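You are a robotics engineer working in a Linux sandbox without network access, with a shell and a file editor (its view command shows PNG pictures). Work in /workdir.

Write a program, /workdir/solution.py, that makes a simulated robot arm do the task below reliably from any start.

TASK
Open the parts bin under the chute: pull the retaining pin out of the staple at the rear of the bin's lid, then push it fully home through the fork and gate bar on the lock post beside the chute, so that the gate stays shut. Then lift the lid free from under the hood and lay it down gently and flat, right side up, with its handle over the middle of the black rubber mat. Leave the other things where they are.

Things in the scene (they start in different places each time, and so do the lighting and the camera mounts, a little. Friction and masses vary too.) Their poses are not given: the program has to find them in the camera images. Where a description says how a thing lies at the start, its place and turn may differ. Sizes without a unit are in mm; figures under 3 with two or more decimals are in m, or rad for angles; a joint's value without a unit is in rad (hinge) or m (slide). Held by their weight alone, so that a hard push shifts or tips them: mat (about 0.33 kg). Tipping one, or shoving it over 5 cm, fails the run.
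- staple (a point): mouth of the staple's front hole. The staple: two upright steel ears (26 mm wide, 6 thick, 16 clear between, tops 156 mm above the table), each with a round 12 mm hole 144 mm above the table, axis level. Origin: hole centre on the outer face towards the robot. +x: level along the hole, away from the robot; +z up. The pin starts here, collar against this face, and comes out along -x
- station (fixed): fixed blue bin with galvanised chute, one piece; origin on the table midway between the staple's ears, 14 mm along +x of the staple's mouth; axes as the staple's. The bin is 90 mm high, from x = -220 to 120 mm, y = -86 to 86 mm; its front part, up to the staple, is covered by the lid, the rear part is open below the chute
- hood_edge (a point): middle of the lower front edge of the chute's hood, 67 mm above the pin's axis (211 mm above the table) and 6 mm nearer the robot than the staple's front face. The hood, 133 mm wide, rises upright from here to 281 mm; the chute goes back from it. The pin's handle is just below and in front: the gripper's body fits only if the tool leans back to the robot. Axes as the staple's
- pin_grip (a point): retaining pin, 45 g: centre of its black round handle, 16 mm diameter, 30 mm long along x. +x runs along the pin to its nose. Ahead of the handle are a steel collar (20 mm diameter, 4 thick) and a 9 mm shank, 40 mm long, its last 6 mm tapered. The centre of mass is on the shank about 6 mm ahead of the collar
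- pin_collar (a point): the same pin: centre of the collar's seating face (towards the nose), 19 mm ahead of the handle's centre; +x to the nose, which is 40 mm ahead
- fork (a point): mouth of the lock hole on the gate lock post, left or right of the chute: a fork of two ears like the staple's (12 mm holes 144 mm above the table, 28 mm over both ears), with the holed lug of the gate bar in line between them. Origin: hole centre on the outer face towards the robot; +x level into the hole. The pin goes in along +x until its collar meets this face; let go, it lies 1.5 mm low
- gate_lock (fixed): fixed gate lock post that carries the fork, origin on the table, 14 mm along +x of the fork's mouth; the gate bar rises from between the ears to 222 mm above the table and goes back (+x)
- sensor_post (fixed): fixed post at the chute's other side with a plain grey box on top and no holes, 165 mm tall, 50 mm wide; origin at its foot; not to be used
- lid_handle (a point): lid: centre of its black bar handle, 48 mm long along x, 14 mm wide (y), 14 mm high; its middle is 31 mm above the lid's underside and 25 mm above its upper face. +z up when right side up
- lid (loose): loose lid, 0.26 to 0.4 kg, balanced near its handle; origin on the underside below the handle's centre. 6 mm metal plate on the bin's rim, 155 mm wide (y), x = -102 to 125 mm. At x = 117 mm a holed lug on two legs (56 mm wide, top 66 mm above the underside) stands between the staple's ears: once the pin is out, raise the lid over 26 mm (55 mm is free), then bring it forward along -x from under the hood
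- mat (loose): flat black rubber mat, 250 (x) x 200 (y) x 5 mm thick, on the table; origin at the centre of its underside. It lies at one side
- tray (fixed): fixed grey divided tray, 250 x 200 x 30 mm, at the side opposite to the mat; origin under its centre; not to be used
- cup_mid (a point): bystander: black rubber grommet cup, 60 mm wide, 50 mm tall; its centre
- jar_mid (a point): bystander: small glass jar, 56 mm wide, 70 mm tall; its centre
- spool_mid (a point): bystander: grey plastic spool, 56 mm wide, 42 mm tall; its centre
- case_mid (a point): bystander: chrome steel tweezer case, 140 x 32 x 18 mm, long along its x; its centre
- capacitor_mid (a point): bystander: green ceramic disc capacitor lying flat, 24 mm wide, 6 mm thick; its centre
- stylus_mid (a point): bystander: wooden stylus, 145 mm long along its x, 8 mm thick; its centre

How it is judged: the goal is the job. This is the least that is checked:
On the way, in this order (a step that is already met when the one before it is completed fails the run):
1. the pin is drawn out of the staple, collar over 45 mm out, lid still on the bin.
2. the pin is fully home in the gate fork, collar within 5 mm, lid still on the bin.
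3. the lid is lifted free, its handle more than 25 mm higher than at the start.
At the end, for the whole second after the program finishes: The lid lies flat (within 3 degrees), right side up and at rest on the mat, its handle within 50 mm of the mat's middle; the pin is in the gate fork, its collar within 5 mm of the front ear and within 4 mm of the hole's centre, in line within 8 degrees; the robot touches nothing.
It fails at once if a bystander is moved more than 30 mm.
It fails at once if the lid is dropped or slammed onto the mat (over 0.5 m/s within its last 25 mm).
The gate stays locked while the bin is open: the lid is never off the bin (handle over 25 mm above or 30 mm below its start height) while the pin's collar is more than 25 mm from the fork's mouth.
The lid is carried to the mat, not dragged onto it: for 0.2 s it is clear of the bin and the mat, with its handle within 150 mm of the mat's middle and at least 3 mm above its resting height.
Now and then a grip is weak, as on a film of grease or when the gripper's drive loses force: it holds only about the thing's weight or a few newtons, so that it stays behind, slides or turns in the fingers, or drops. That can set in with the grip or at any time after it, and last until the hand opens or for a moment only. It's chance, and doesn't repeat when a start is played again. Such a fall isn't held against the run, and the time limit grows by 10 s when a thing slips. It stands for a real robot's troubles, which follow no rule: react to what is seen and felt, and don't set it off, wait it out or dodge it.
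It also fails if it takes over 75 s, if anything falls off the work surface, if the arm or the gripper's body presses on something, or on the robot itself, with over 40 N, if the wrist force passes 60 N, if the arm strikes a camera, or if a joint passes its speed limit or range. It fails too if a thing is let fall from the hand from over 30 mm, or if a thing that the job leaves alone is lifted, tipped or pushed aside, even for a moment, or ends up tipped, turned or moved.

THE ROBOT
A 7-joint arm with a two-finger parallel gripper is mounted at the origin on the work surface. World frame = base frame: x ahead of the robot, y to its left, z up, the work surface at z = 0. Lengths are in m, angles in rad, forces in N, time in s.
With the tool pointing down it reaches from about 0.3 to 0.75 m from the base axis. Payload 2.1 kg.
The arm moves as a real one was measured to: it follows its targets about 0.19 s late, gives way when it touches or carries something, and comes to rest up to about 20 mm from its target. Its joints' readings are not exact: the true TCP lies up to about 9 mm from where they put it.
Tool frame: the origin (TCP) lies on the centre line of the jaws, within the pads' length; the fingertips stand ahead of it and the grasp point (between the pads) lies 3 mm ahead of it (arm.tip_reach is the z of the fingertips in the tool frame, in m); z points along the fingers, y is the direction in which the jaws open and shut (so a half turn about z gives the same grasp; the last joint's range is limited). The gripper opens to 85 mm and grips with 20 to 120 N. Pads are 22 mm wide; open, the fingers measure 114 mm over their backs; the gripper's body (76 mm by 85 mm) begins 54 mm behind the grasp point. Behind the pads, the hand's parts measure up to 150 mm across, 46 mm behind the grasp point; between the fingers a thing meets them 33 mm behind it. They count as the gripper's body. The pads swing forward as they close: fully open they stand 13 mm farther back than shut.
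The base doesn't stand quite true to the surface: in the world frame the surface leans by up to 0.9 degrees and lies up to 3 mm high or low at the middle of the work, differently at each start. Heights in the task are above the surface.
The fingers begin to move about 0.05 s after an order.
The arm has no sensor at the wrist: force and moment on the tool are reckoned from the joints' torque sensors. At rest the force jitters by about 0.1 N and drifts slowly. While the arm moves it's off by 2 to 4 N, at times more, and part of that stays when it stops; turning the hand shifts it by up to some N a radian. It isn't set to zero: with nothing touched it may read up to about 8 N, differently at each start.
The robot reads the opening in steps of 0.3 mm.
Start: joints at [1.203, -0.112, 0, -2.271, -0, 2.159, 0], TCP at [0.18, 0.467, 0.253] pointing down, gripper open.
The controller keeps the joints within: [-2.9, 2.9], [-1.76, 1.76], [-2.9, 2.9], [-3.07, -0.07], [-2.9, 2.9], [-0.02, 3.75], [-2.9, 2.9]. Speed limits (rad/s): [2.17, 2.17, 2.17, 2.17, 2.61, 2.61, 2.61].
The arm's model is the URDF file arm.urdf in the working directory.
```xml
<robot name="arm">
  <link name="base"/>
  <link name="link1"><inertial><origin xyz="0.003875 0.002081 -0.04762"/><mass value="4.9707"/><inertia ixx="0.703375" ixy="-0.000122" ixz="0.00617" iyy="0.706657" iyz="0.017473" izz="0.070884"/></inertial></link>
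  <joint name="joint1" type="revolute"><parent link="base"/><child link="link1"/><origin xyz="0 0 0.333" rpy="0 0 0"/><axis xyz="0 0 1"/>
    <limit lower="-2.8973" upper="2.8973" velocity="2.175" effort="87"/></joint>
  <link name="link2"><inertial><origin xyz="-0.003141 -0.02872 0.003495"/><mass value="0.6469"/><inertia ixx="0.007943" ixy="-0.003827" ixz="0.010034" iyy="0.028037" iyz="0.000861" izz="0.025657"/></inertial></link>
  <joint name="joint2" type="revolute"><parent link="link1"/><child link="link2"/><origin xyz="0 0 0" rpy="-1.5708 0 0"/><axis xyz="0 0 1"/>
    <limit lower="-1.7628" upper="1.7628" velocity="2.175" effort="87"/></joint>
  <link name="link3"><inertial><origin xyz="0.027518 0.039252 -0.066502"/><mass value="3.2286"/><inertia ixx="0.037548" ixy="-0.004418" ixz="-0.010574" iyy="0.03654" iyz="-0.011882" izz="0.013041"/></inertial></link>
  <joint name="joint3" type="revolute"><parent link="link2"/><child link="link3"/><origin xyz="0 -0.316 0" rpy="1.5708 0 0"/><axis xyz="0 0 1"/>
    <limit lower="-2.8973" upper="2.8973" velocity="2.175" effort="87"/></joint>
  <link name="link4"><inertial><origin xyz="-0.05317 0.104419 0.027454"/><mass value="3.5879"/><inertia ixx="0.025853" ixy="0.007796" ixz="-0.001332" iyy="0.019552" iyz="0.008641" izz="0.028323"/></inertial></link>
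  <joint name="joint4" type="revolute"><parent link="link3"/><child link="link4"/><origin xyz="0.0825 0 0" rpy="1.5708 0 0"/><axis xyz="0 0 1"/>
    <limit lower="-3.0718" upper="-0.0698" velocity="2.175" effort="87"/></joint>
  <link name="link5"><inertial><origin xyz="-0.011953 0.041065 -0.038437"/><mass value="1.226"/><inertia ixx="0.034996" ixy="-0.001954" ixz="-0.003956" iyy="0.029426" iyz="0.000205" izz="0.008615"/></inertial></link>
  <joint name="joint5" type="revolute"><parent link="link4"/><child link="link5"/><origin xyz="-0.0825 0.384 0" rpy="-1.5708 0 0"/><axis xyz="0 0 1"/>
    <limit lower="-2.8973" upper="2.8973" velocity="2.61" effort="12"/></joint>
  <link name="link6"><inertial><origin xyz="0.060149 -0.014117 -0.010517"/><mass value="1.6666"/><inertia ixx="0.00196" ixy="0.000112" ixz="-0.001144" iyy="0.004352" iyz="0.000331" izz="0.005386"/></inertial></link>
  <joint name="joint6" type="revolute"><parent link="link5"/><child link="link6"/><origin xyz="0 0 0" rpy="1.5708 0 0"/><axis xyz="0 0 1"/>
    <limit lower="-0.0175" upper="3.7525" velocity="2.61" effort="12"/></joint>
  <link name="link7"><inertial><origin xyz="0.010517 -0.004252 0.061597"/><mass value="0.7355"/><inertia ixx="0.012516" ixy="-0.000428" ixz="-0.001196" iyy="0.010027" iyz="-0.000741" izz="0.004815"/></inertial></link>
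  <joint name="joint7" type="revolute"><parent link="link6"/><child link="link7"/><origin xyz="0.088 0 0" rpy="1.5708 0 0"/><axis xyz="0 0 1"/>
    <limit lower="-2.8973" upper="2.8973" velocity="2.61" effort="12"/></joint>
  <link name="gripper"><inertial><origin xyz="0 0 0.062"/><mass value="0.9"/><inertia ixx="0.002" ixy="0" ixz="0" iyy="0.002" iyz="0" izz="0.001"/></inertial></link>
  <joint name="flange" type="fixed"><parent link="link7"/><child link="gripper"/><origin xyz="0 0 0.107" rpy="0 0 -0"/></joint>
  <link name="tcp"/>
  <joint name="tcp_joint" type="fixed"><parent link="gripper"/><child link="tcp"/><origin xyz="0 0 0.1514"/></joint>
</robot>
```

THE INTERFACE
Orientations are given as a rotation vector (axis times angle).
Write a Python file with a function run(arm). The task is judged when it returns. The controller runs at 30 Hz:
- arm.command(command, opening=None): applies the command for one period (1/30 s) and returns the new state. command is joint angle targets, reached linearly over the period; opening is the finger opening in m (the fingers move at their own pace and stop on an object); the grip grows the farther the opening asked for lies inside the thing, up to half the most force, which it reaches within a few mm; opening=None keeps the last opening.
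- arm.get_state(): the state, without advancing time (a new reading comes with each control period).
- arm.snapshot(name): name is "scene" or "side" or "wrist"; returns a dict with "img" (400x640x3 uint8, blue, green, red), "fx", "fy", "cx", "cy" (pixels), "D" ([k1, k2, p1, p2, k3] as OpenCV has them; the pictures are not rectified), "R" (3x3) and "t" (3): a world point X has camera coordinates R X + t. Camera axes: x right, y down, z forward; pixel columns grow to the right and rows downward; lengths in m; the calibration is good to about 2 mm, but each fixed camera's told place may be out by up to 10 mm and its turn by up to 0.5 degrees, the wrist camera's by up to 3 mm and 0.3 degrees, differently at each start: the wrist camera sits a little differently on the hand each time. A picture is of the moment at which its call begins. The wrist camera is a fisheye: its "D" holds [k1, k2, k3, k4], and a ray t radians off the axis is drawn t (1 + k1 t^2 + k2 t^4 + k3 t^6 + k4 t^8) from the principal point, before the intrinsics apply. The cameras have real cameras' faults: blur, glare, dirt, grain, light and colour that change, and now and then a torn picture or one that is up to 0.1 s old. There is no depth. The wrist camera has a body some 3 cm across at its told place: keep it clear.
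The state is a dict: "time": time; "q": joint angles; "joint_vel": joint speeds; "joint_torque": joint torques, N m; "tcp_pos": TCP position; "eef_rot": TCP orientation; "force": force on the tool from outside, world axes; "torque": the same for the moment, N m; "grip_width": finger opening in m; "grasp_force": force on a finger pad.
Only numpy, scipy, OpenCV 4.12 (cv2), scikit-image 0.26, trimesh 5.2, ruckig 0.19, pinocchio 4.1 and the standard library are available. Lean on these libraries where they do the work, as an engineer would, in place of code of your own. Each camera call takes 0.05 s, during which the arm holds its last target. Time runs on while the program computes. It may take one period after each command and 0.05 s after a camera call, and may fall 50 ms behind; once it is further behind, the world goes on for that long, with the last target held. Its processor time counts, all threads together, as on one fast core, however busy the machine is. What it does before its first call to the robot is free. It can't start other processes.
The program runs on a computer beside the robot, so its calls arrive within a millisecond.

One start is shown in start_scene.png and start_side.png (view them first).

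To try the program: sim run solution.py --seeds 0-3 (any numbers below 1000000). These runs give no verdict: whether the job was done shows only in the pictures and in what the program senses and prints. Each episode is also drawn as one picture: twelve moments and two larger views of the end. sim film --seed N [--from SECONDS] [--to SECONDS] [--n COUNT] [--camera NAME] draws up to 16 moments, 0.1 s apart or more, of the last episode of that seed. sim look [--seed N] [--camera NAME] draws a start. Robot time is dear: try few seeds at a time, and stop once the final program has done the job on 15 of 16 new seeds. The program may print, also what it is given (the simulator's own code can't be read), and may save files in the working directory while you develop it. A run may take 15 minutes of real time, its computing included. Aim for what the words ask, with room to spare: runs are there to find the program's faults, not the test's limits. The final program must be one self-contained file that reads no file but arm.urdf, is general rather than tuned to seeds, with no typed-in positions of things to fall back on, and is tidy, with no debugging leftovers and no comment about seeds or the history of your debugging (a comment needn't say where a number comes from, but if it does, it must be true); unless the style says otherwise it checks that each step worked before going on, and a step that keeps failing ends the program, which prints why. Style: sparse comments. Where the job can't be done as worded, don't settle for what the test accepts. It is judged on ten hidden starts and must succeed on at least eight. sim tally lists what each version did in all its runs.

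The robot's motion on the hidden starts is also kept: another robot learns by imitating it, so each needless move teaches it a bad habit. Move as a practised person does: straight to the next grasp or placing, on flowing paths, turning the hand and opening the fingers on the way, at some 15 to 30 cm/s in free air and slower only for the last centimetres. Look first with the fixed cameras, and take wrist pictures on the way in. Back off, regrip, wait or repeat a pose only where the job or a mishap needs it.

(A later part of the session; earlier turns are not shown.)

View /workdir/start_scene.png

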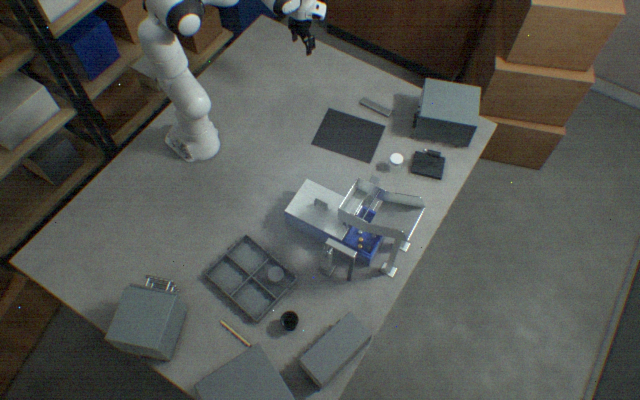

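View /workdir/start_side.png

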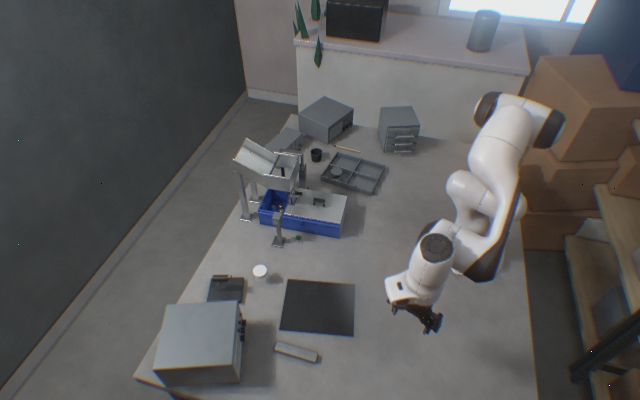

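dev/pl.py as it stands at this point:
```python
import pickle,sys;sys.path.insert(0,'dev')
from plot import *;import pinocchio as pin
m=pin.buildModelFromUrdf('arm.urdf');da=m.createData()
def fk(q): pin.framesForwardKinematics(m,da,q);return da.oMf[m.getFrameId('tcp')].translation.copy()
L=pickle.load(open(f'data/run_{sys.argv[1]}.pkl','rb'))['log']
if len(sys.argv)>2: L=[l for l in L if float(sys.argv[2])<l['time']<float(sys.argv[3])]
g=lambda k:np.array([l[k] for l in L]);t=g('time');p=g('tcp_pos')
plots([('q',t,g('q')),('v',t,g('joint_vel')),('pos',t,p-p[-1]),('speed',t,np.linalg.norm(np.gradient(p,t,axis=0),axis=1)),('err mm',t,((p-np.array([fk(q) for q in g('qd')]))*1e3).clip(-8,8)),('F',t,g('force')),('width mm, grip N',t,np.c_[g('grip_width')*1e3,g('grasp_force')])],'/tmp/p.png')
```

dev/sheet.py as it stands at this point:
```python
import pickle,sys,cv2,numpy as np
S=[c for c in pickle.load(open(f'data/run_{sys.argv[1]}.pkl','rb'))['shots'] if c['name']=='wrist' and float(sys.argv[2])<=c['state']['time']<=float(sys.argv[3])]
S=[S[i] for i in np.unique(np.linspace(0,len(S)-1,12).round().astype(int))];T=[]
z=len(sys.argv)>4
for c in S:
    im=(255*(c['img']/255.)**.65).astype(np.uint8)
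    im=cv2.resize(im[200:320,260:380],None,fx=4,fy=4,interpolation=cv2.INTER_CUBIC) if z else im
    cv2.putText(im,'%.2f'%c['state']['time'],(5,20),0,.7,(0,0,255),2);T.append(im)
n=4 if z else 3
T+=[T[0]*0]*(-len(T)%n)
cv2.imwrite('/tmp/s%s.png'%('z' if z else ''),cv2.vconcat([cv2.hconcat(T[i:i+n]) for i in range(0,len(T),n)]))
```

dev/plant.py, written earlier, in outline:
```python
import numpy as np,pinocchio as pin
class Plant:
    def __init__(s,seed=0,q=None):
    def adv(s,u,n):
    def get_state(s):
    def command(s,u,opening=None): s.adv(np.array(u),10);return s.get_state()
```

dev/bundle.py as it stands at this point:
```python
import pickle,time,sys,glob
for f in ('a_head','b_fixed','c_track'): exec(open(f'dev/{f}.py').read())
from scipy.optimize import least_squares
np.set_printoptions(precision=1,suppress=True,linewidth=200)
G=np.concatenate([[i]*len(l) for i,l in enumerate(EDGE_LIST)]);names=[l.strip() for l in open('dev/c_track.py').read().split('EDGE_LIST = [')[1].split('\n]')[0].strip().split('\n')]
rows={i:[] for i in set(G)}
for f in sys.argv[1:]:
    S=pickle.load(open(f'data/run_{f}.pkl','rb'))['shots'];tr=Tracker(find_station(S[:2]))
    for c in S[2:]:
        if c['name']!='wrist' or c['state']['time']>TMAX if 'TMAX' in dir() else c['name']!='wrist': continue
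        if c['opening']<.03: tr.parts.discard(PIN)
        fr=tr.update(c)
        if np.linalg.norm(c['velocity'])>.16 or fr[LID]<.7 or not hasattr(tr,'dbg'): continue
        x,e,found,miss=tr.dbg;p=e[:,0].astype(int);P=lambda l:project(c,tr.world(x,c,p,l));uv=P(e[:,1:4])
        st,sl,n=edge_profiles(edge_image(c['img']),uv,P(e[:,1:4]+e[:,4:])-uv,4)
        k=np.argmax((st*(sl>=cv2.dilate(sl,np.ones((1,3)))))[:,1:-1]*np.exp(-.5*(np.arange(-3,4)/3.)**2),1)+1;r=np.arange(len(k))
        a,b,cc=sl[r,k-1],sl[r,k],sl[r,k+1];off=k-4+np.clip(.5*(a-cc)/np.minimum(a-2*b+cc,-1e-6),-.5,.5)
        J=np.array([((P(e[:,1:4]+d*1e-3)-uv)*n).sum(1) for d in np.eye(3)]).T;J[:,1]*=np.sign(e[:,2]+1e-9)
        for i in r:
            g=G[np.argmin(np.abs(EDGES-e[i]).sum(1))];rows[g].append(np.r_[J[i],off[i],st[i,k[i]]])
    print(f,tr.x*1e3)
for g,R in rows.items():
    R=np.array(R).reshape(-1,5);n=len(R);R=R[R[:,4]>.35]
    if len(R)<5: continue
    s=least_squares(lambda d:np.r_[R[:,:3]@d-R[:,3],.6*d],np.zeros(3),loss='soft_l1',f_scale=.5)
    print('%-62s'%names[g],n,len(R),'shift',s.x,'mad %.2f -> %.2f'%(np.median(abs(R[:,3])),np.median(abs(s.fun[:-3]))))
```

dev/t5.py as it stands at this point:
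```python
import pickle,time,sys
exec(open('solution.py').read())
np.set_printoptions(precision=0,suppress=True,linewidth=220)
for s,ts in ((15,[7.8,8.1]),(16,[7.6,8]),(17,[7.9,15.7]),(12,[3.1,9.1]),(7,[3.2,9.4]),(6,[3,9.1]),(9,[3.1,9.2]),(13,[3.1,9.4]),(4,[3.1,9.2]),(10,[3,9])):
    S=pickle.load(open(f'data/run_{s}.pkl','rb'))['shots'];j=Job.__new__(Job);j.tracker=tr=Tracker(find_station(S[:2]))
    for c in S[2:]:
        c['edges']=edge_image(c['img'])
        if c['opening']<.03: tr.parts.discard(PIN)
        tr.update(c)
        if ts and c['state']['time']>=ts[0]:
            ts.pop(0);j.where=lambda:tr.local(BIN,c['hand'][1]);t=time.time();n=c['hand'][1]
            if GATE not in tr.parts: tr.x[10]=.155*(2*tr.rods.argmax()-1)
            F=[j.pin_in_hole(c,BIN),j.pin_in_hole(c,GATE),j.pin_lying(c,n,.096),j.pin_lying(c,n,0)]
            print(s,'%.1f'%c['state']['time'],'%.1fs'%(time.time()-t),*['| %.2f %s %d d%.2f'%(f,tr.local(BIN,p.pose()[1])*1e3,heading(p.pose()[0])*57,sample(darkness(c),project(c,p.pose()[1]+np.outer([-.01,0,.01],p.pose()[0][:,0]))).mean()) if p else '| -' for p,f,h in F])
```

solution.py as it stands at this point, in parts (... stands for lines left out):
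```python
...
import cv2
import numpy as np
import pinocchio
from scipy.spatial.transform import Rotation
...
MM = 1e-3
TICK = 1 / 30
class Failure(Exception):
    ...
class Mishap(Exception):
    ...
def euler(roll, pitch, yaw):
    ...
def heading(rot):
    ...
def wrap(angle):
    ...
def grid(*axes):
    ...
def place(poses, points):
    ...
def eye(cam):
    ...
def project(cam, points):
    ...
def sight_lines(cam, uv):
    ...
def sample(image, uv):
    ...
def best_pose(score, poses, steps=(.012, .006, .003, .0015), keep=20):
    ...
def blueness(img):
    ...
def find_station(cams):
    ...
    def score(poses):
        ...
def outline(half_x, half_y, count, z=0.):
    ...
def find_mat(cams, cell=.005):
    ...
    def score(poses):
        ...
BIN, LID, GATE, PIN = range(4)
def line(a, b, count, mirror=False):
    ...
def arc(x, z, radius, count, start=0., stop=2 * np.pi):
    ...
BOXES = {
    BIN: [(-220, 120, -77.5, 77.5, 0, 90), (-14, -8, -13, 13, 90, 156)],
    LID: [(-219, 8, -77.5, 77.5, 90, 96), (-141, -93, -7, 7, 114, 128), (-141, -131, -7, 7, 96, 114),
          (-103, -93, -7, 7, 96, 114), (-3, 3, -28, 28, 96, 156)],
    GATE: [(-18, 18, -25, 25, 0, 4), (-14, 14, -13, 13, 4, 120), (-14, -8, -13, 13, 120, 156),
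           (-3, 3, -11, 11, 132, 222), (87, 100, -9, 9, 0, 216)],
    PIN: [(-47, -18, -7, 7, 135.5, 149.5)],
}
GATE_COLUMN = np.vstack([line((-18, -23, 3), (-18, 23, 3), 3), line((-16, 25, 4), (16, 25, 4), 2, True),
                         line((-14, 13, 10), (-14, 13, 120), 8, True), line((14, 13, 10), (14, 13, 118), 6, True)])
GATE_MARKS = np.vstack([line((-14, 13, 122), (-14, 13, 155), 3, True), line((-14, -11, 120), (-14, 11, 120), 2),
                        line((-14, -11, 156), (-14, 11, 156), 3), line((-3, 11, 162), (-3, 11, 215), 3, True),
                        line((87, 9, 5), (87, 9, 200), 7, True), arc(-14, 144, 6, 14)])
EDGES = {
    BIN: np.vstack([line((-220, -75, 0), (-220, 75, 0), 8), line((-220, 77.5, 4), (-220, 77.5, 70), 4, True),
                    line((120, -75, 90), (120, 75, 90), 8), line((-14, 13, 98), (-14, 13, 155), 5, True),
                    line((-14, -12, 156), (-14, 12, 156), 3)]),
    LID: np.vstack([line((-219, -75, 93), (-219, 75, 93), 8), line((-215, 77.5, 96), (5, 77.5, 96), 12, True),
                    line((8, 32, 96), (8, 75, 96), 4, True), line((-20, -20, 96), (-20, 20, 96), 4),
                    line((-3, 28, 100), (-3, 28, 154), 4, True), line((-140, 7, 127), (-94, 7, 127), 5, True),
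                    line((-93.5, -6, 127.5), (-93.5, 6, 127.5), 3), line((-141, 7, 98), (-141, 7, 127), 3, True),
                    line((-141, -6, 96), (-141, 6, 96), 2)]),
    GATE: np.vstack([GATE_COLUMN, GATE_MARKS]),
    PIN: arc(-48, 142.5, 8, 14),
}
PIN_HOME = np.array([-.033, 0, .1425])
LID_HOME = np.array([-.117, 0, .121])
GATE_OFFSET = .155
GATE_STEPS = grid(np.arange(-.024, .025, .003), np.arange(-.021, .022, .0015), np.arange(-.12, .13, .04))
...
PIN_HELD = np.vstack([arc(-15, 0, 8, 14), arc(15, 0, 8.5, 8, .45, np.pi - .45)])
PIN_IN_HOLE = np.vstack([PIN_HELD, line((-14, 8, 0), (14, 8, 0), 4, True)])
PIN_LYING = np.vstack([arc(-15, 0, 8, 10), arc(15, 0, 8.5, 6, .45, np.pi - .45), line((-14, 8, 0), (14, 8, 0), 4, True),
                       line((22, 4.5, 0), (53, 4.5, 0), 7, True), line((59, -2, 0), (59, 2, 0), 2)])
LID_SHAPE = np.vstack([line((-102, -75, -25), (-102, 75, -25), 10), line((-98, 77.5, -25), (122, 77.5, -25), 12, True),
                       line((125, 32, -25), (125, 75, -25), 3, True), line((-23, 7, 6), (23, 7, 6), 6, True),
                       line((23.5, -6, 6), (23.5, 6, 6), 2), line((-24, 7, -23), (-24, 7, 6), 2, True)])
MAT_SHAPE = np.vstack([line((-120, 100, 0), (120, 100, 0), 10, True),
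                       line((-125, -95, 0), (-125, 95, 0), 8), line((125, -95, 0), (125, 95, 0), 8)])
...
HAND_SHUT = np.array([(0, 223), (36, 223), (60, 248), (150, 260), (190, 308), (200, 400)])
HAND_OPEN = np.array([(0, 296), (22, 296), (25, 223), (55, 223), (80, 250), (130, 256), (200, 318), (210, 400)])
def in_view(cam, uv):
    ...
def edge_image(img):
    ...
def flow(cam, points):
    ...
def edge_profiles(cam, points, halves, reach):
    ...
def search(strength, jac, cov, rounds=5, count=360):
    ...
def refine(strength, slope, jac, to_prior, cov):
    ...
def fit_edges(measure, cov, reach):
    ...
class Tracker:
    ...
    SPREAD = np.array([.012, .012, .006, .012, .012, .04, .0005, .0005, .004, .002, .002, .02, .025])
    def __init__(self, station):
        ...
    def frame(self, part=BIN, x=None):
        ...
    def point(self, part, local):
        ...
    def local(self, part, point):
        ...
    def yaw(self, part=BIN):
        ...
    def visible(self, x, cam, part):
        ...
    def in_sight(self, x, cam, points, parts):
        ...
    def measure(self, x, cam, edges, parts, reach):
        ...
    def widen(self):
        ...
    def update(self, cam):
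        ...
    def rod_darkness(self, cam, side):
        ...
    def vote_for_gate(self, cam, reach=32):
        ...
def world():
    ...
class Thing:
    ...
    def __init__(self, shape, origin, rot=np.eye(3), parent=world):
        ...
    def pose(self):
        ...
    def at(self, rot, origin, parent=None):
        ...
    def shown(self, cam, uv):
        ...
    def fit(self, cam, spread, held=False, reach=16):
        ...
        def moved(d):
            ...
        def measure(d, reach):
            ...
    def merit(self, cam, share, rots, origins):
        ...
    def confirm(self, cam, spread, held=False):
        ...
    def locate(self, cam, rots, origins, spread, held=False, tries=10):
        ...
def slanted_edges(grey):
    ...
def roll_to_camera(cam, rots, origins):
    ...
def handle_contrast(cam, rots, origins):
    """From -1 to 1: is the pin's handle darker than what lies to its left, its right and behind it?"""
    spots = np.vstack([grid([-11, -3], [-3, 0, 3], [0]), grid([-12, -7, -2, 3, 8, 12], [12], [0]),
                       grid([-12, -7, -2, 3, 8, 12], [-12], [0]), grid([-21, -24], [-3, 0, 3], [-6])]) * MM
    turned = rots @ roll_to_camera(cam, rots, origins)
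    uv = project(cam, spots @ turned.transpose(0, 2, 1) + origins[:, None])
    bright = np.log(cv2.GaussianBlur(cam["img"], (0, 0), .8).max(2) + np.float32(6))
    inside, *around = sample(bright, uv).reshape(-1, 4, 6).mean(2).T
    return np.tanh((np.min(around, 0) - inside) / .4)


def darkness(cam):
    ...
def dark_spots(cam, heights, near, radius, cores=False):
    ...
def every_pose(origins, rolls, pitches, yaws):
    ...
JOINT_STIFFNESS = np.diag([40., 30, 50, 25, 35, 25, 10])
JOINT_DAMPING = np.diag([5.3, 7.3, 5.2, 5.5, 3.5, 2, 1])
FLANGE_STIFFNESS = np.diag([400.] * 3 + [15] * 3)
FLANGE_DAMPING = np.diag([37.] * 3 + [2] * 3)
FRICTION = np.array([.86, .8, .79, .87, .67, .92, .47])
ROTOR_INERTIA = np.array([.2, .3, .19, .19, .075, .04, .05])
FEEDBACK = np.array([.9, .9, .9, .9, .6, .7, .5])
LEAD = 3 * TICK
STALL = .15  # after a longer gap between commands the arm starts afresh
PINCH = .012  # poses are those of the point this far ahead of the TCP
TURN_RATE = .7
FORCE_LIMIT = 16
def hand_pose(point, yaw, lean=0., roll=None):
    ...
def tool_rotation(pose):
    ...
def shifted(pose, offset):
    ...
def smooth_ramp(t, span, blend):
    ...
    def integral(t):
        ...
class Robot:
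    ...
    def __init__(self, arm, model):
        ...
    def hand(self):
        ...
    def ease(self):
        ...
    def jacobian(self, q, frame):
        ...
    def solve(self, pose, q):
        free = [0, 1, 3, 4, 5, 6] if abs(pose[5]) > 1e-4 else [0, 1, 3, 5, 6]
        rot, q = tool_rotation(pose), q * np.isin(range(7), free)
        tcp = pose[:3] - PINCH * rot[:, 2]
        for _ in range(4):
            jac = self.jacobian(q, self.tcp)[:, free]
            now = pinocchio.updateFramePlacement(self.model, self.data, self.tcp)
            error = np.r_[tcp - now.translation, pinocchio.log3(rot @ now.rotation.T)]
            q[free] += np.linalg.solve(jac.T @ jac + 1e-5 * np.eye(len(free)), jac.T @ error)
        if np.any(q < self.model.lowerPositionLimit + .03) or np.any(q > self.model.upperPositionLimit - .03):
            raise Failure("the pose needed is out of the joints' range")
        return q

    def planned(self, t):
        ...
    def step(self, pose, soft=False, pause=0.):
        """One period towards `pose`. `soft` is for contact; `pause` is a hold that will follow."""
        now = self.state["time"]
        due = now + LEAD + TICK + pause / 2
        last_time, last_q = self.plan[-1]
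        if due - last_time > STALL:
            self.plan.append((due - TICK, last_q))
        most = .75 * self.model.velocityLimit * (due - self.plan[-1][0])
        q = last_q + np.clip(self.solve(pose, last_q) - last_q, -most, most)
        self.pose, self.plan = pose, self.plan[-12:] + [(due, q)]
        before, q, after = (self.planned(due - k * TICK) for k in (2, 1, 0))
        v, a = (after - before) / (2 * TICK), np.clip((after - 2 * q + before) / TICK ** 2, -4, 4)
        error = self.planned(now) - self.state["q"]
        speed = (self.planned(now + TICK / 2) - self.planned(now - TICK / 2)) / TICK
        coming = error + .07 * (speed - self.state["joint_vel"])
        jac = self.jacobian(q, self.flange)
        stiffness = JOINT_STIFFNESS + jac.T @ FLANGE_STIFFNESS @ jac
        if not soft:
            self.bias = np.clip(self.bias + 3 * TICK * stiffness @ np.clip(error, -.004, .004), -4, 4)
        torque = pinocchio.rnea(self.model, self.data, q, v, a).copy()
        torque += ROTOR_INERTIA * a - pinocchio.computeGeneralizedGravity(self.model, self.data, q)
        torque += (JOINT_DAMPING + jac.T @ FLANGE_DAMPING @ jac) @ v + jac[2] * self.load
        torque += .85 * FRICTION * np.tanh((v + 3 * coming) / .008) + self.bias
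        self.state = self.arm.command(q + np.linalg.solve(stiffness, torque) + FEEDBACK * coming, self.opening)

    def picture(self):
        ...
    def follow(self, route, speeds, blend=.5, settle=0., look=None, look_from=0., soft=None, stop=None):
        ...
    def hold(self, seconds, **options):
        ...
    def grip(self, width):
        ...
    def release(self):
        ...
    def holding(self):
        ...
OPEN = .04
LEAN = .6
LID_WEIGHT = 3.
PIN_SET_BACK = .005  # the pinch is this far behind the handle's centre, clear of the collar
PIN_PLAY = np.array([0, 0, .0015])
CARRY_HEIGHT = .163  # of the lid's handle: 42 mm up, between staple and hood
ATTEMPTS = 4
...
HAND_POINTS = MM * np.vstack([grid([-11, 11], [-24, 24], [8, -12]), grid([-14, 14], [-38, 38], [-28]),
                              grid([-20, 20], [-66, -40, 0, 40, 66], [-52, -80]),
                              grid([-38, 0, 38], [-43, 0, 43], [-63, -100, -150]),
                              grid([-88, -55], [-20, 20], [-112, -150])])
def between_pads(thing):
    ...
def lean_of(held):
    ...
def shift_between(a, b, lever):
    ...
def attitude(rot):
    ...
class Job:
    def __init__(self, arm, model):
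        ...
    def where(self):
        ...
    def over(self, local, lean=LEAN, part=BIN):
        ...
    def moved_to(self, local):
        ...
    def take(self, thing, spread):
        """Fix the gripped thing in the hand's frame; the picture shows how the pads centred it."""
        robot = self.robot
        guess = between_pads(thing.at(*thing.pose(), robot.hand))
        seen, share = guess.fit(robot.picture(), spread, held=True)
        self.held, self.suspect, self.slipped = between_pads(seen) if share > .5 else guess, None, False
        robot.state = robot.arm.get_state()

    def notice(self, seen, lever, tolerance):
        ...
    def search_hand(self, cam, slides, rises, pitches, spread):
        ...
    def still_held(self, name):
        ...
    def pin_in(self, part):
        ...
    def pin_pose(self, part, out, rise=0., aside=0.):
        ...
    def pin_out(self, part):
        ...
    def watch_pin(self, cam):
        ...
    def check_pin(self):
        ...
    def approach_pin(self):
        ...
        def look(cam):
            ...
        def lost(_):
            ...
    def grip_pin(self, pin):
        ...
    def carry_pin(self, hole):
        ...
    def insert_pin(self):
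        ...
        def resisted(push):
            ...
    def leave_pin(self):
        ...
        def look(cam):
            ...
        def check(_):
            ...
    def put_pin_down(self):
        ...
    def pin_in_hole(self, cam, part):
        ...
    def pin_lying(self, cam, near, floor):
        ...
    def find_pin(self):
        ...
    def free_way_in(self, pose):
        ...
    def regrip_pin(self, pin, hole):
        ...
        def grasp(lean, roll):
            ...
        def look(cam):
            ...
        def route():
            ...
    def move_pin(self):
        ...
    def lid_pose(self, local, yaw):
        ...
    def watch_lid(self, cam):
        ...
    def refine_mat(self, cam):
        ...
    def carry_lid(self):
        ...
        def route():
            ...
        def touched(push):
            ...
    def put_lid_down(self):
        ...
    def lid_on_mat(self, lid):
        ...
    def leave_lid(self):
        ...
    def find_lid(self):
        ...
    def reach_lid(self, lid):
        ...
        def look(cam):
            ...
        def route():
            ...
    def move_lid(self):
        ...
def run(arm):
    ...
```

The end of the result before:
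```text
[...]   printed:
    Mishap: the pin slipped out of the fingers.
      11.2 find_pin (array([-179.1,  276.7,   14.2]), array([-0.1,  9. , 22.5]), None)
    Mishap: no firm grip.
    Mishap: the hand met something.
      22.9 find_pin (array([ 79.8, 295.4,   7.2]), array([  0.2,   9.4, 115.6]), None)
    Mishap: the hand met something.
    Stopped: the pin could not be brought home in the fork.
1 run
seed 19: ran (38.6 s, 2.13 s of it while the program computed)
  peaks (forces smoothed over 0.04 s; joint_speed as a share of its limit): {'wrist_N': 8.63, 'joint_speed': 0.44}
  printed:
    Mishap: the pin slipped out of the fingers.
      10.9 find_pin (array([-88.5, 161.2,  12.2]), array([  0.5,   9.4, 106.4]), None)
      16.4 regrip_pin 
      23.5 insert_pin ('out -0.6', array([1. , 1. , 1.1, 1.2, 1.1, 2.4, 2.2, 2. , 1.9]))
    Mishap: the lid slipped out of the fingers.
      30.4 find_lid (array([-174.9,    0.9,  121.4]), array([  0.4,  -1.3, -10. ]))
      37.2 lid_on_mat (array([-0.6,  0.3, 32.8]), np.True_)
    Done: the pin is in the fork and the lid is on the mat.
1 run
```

```bash
cd /workdir; python dev/pl.py 18 5 26; python dev/sheet.py 18 5.9 17
```

View /tmp/p.png

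View /tmp/s.png

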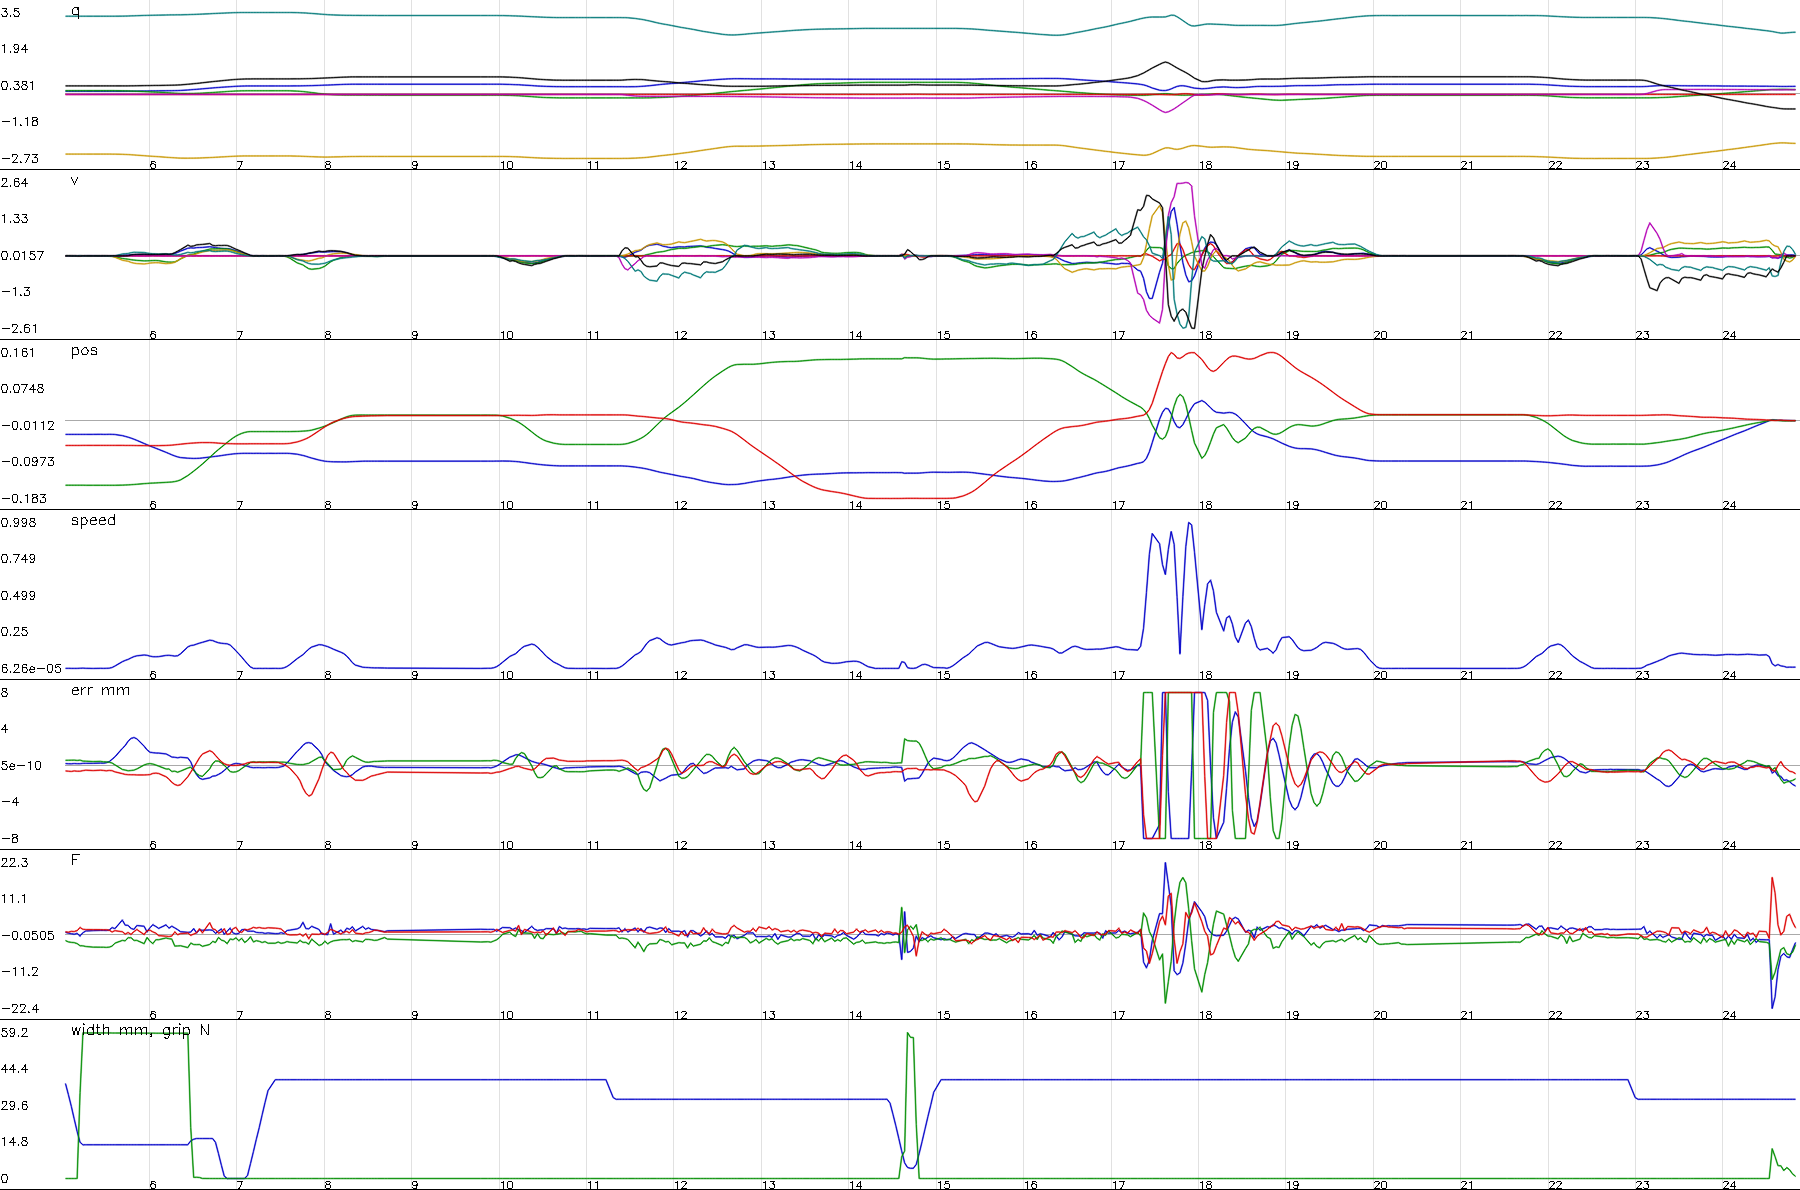

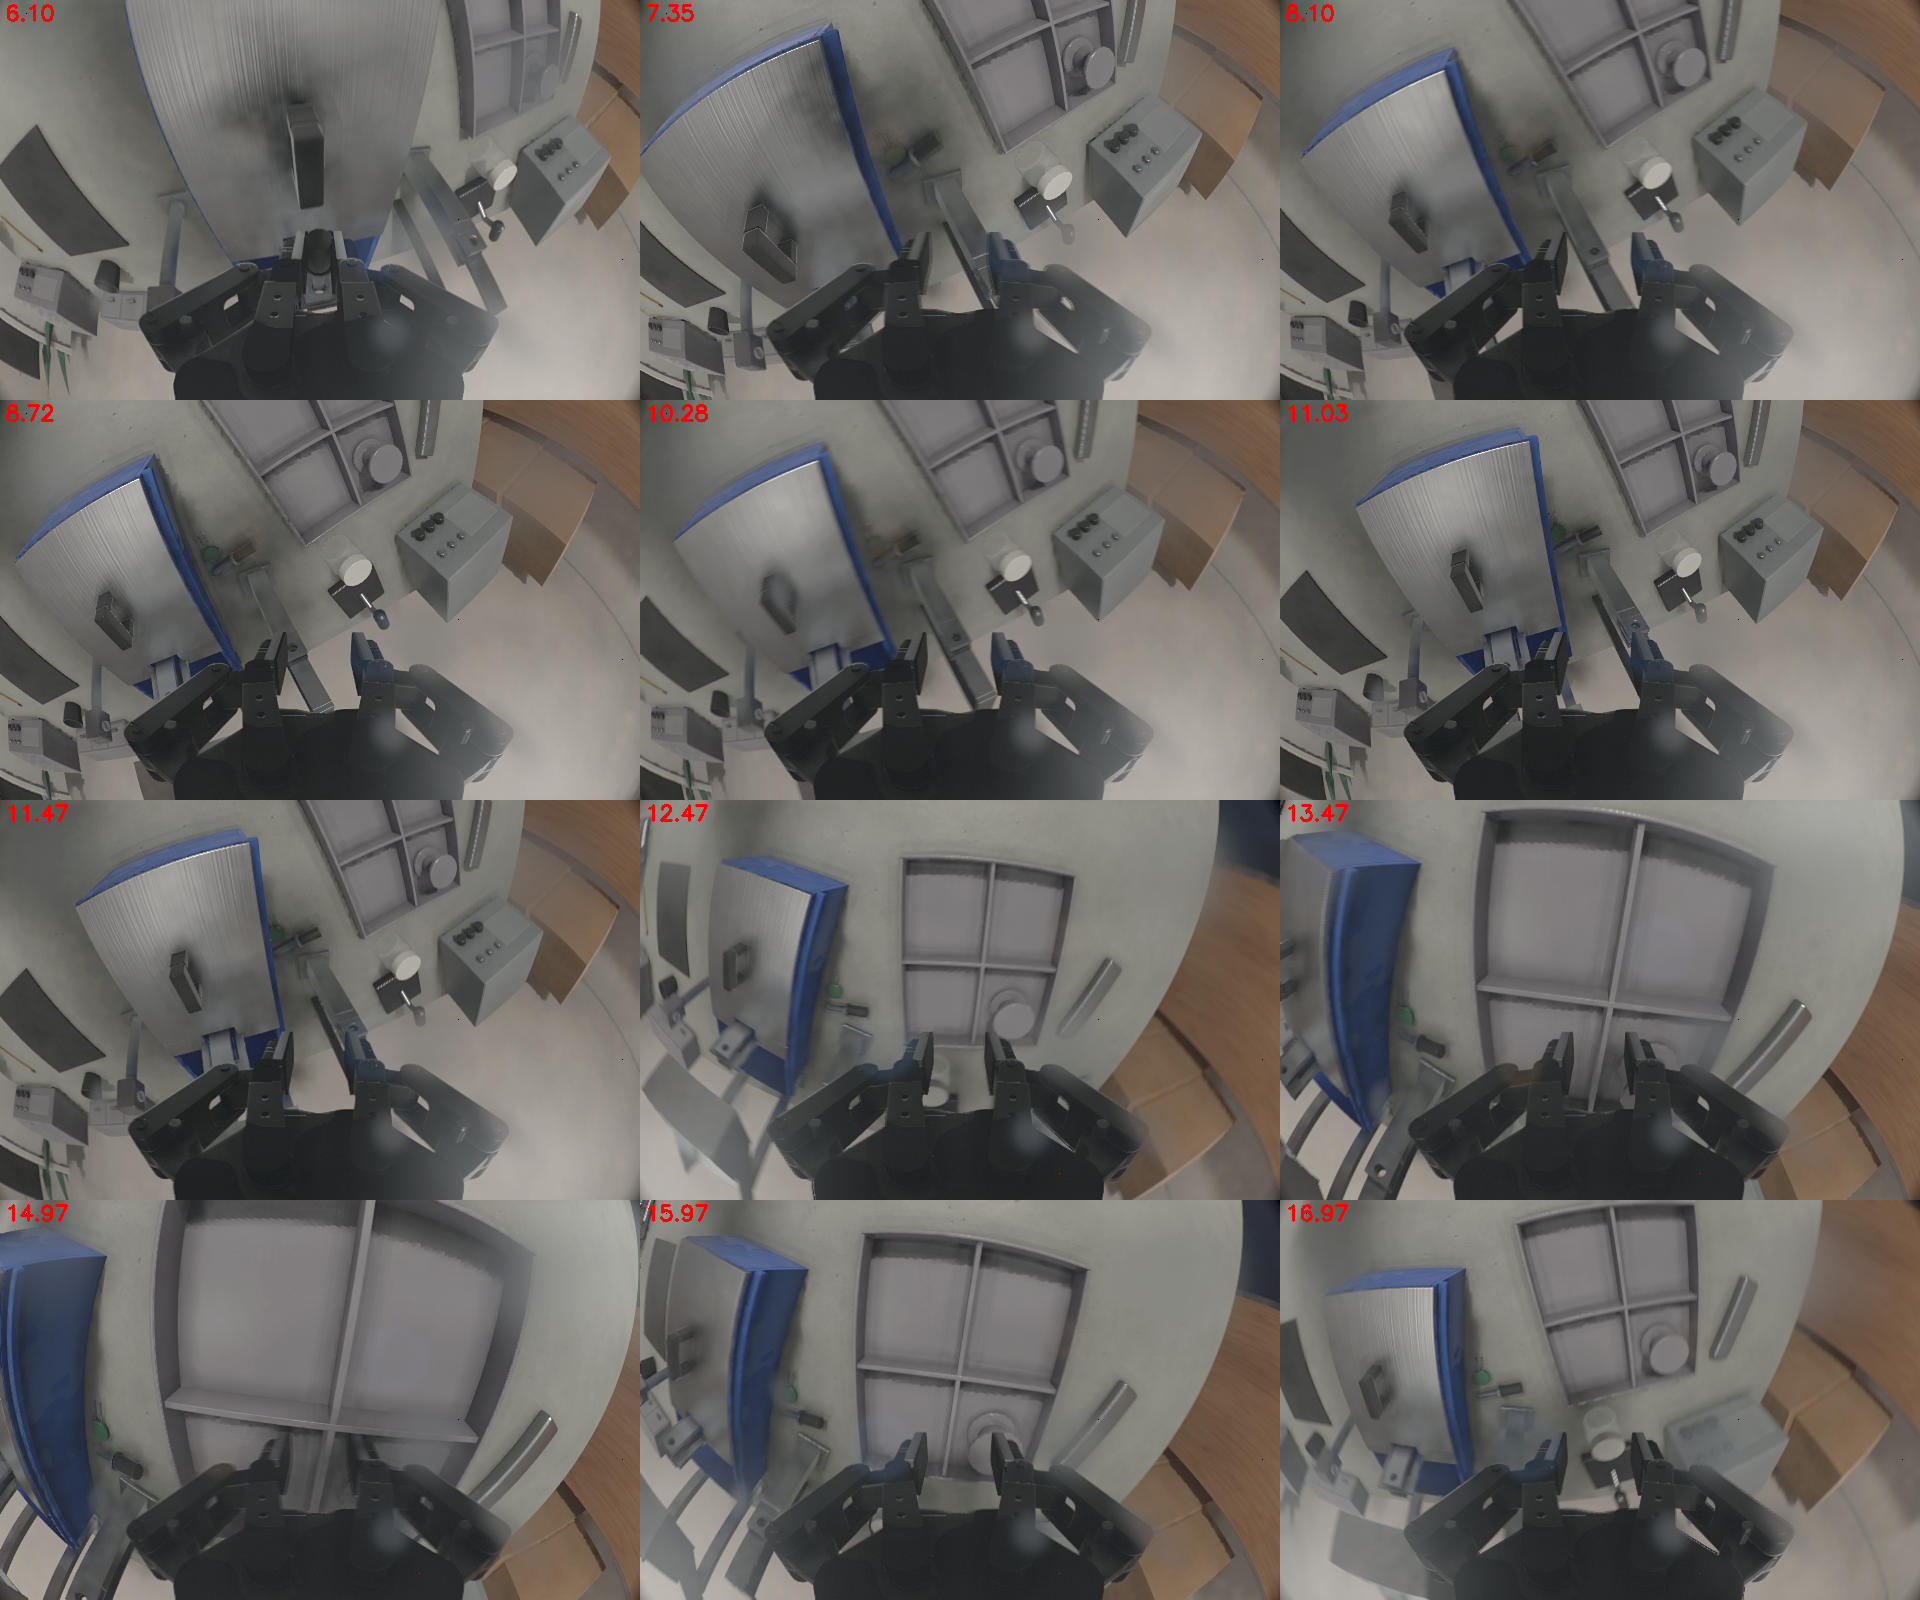

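```bash
cd /workdir; python - <<'E'
s=open('dev/d_arm.py').read()
a=s.index('        free = [0, 1, 3, 4');b=s.index('        if np.any(q <')
s=s[:a]+'''        """Joint 3 stays at zero. Roll gives way where it would cost much of joint 5."""
        free = [0, 1, 3, 4, 5, 6]
        rot, q = tool_rotation(pose), q * np.isin(range(7), free)
        tcp = pose[:3] - PINCH * rot[:, 2]
        weight = np.diag([100., 100, 100, 1, 20, 20])
        weight[3:, 3:] = weight[3:, 3:] @ euler(0, 0, -pose[3])
        twist = .2 * np.eye(7)[4]
        for _ in range(4):
            jac = self.jacobian(q, self.tcp)
            now = pinocchio.updateFramePlacement(self.model, self.data, self.tcp)
            error = np.r_[tcp - now.translation, pinocchio.log3(rot @ now.rotation.T)]
            q[free] += np.linalg.lstsq(np.vstack([weight @ jac, twist])[:, free], np.r_[weight @ error, -twist @ q])[0]
'''+s[b:]
s=s.replace('''        most = .75 * self.model.velocityLimit * (due - self.plan[-1][0])
        q = last_q + np.clip(self.solve(pose, last_q) - last_q, -most, most)
''','''        change = self.solve(pose, last_q) - last_q
        most = .7 * self.model.velocityLimit * (due - self.plan[-1][0])
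        q = last_q + change / max(1, np.abs(change / most).max())
''')
open('dev/d_arm.py','w').write(s)
s=open('dev/c_track.py').read()
s=s.replace("grid([-21, -24], [-3, 0, 3], [-6])]) * MM","grid([-21, -24], [-3, 0, 3], [-6])]) * MM")
s=s.replace("is the pin's handle darker than what lies to its left, its right and behind it?","is the pin's handle darker than what lies on each of its four sides?")
s=s.replace("grid([-21, -24], [-3, 0, 3], [-6])]) * MM","grid([-21, -24], [-3, 0, 3], [-6]),\n                       grid([25, 30], [-8, 0, 8], [3])]) * MM").replace("reshape(-1, 4, 6)","reshape(-1, 5, 6)")
open('dev/c_track.py','w').write(s)
s=open('dev/e_job.py').read()
s=s.replace("        self.held, self.suspect, self.slipped = between_pads(seen) if share > .5 else guess, None, False\n","        self.held = between_pads(seen) if share > .5 else guess\n        self.suspect, self.slipped, self.centres = None, False, []\n")
open('dev/e_job.py','w').write(s)
s=open('dev/t5.py').read()
s=s.replace("for s,ts in ((15,[7.8,8.1]),(16,[7.6,8]),(17,[7.9,15.7]),(12,[3.1,9.1]),(7,[3.2,9.4]),(6,[3,9.1]),(9,[3.1,9.2]),(13,[3.1,9.4]),(4,[3.1,9.2]),(10,[3,9]))","for s,ts in ((15,[8.1]),(16,[7.9]),(17,[7.9,15.7]),(18,[8.6,11,20.1,22.7]),(19,[8,10.5]),(12,[3.1,9.1]),(7,[3.2,9.4]),(6,[3,9.1]),(13,[3.1,9.4]),(10,[3,9]))").replace("F=[j.pin_in_hole(c,BIN),j.pin_in_hole(c,GATE),j.pin_lying(c,n,.096),j.pin_lying(c,n,0)]","F=j.pin_in_hole(c,BIN)+j.pin_in_hole(c,GATE)+j.pin_lying(c,n,.096)[:1]+j.pin_lying(c,n,0)[:2]")
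open('dev/t5.py','w').write(s)
E
cat dev/[a-e]_*.py > solution.py; OMP_NUM_THREADS=1 python dev/t5.py; python - <<'E'
exec(open('solution.py').read())
import sys;sys.path.insert(0,'dev');from plant import Plant
np.set_printoptions(precision=2,suppress=True)
r=Robot(Plant(0),pinocchio.buildModelFromUrdf('arm.urdf'))
view=hand_pose([.53,.22,.215],-.17,.6);r.follow(lambda:[view],[.25])
for yaw,lean,roll in ((.4,.2,0),(2,.2,.45),(-1.7,.6,-.45),(-2.5,-.6,0),(0,.6,.45),(0,.6,0),(3.1,.4,.3)):
    V=[];p=hand_pose([.55,.2,.015],yaw,lean,roll);up=shifted(p,-tool_rotation(p)[:,2]*.17)
    r.follow(lambda:[up,p],[.18,.15],stop=lambda _:V.append(r.state['joint_vel']));e=pinocchio.log3(r.hand()[0]@tool_rotation(p).T);q=r.state['q'];d=(r.hand()[1]-p[:3])*1e3
    r.follow(lambda:[up,view],[.18,.15],stop=lambda _:V.append(r.state['joint_vel']));print(np.abs(V).max(0),e,d,q)
E
```

```text
15 8.1 5.2s | -0.05 [-42.  -1. 137.] -9 d0.01 | 0.12 [-41. 160. 125.] -12 d0.40 | 0.49 [-26.  34. 109.] 97 d0.33 | 0.72 [-14. 121.  12.] 104 d0.74 | 0.72 [-13. 123.  12.] 115 d0.65
16 8.0 0.6s | 0.32 [-36.  -1. 143.] -2 d0.19 | 0.32 [-36. 159. 138.] -4 d0.14 | 0.81 [-71.  72. 108.] -57 d0.36 | 0.45 [-208.   88.   14.] -2 d0.14 | 0.43 [-203.   87.   14.] -8 d0.14
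17 8.0 1.0s | 0.59 [-45.  -0. 143.] -2 d0.56 | 0.32 [-59. 157. 143.] -3 d0.30 | 0.55 [-120.   30.  111.] 68 d0.28 | 0.76 [-55. 132.  12.] -15 d0.68 | 0.74 [-54. 132.  13.] -16 d0.64
17 15.8 1.0s | 0.51 [-40.  -1. 143.] -2 d0.38 | 0.26 [-37. 158. 143.] -4 d0.29 | 0.61 [-112.   17.  111.] -43 d0.50 | 0.69 [-198.  148.   15.] 3 d0.50 | 0.64 [-198.  146.   15.] 21 d0.63
18 8.6 0.8s | 0.23 [-46.   0. 143.] -9 d0.19 | 0.00 [-36. 157. 134.] -9 d0.14 | 0.61 [-213.   84.  112.] -105 d0.35 | 0.69 [-186.  266.   15.] -80 d0.36 | 0.68 [-179.  276.   14.] 22 d0.45
18 11.0 0.6s | 0.46 [-45.   0. 129.] -9 d0.19 | -0.10 [-37. 157. 134.] -9 d0.13 | 0.47 [-140.   87.  110.] -171 d0.27 | 0.64 [-184.  265.   14.] -73 d0.32 | 0.61 [-179.  277.   13.] 27 d0.47
18 20.2 1.5s | 0.19 [-45.   0. 143.] -9 d0.19 | 0.03 [-62. 157. 129.] -9 d0.07 | 0.57 [-121.   15.  111.] 161 d0.32 | 0.74 [-187.  261.   15.] -70 d0.43 | 0.72 [-180.  276.   14.] 23 d0.45
18 22.8 1.6s | 0.50 [-52.   0. 135.] -9 d0.25 | -0.10 [-36. 157. 140.] -9 d0.17 | 0.50 [-108.  -76.  110.] 170 d0.12 | 0.66 [-182.  275.   14.] 27 d0.50 | 0.61 [-185.  266.   14.] -73 d0.33
19 8.0 0.7s | -0.22 [-60.   0. 131.] -10 d0.05 | 0.30 [-32. 154. 142.] -10 d0.83 | 0.58 [-128.   24.  110.] -16 d0.28 | 0.65 [-90. 162.  12.] -62 d0.47 | 0.63 [-92. 160.  13.] -77 d0.54
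19 10.8 0.8s | 0.38 [-46.   1. 136.] -9 d0.21 | -0.05 [-57. 154. 135.] -10 d0.01 | 0.61 [-225.   62.  111.] -16 d0.28 | 0.85 [-90. 160.  12.] 104 d0.53 | 0.71 [-90. 161.  12.] 114 d0.53
12 3.3 0.7s | 0.94 [-32.   0. 143.] -7 d0.80 | 0.43 [-45. 161. 142.] -9 d0.74 | 0.60 [-37.  83. 109.] -90 d0.50 | 0.67 [ -12. -121.    9.] -6 d0.37 | 0.64 [ -16. -131.   10.] -96 d0.39
12 9.2 1.0s | -0.14 [-57.  -0. 136.] -7 d0.12 | 0.89 [-41. 156. 142.] -8 d0.66 | 0.58 [-105.   14.  108.] 138 d0.61 | 0.51 [-65. 111.  12.] 11 d0.33 | 0.51 [65. 86.  8.] -15 d0.26
7 3.3 0.7s | 0.49 [-33.   0. 143.] -5 d0.20 | 0.30 [-62. 155. 128.] -6 d0.46 | 0.50 [-130.   -1.  110.] -8 d0.22 | 0.51 [-211.  173.   13.] 132 d0.49 | 0.50 [-188.  178.   12.] 74 d0.33
7 9.4 8.7s | 0.15 [-40.   0. 130.] -6 d0.28 | 0.55 [-40. 152. 143.] -6 d0.34 | 0.52 [-115.   23.  111.] 152 d0.25 | 0.64 [-125.  318.   11.] 142 d0.49 | 0.61 [-130.  322.   11.] 118 d0.40
6 3.1 0.5s | 0.84 [-33.  -0. 143.] -2 d0.49 | 0.16 [ -61. -155.  128.] -2 d0.01 | 0.55 [-32. -88. 108.] 94 d0.25 | 0.41 [ 11. 157.  13.] 32 d0.18 | 0.40 [  15. -126.   12.] 0 d0.18
6 9.3 0.6s | 0.25 [-33.   0. 133.] -2 d0.24 | 0.69 [ -23. -152.  142.] -1 d0.33 | 0.56 [-16. -32. 110.] -85 d0.23 | 0.53 [-126.  -87.   14.] -21 d0.21 | 0.50 [-120.  -85.   14.] -159 d0.19
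13 3.2 0.7s | 0.94 [-31.  -0. 142.] -5 d0.52 | -0.09 [-62. 159. 129.] -5 d0.00 | 0.71 [-85.  81. 109.] -3 d0.36 | 0.65 [-10. 130.  13.] 124 d0.42 | 0.63 [-10. 130.  13.] 107 d0.42
13 9.5 0.8s | 0.38 [-32.   0. 143.] -5 d0.20 | 0.88 [-35. 159. 141.] -5 d0.54 | 0.56 [-123.   32.  110.] 169 d0.42 | 0.56 [-1. 98. 12.] 64 d0.38 | 0.56 [-0. 97. 12.] 80 d0.41
10 3.1 0.7s | 0.91 [-32.  -0. 143.] -7 d0.61 | -0.08 [-55. 152. 133.] -7 d0.00 | 0.69 [-25.  85. 109.] -93 d0.35 | 0.38 [  7. 129.  12.] -15 d0.31 | 0.36 [ 29. 129.  12.] -177 d0.31
10 9.2 0.8s | 0.22 [-34.  -0. 135.] -7 d0.26 | 0.64 [-26. 154. 141.] -8 d0.53 | 0.54 [-121.   22.  109.] -177 d0.24 | 0.65 [-22. 320.  12.] 46 d0.92 | 0.63 [-23. 317.  12.] 25 d0.94
[0.07 0.5  0.01 0.33 0.06 0.86 0.86] [-0. -0. -0.] [-0.2  -0.63  0.14] [ 0.35  0.46 -0.   -2.26  0.02  2.92 -0.07]
[0.06 0.71 0.01 1.36 0.24 0.95 1.05] [-0.  0.  0.] [-0.47 -0.95  0.46] [ 0.29  0.82  0.   -1.48  0.14  1.82 -1.73]
Traceback (most recent call last):
  File "<stdin>", line 8, in <module>
  File "<string>", line 682, in follow
  File "<string>", line 633, in step
  File "<string>", line 619, in solve
Failure: the pose needed is out of the joints' range
```

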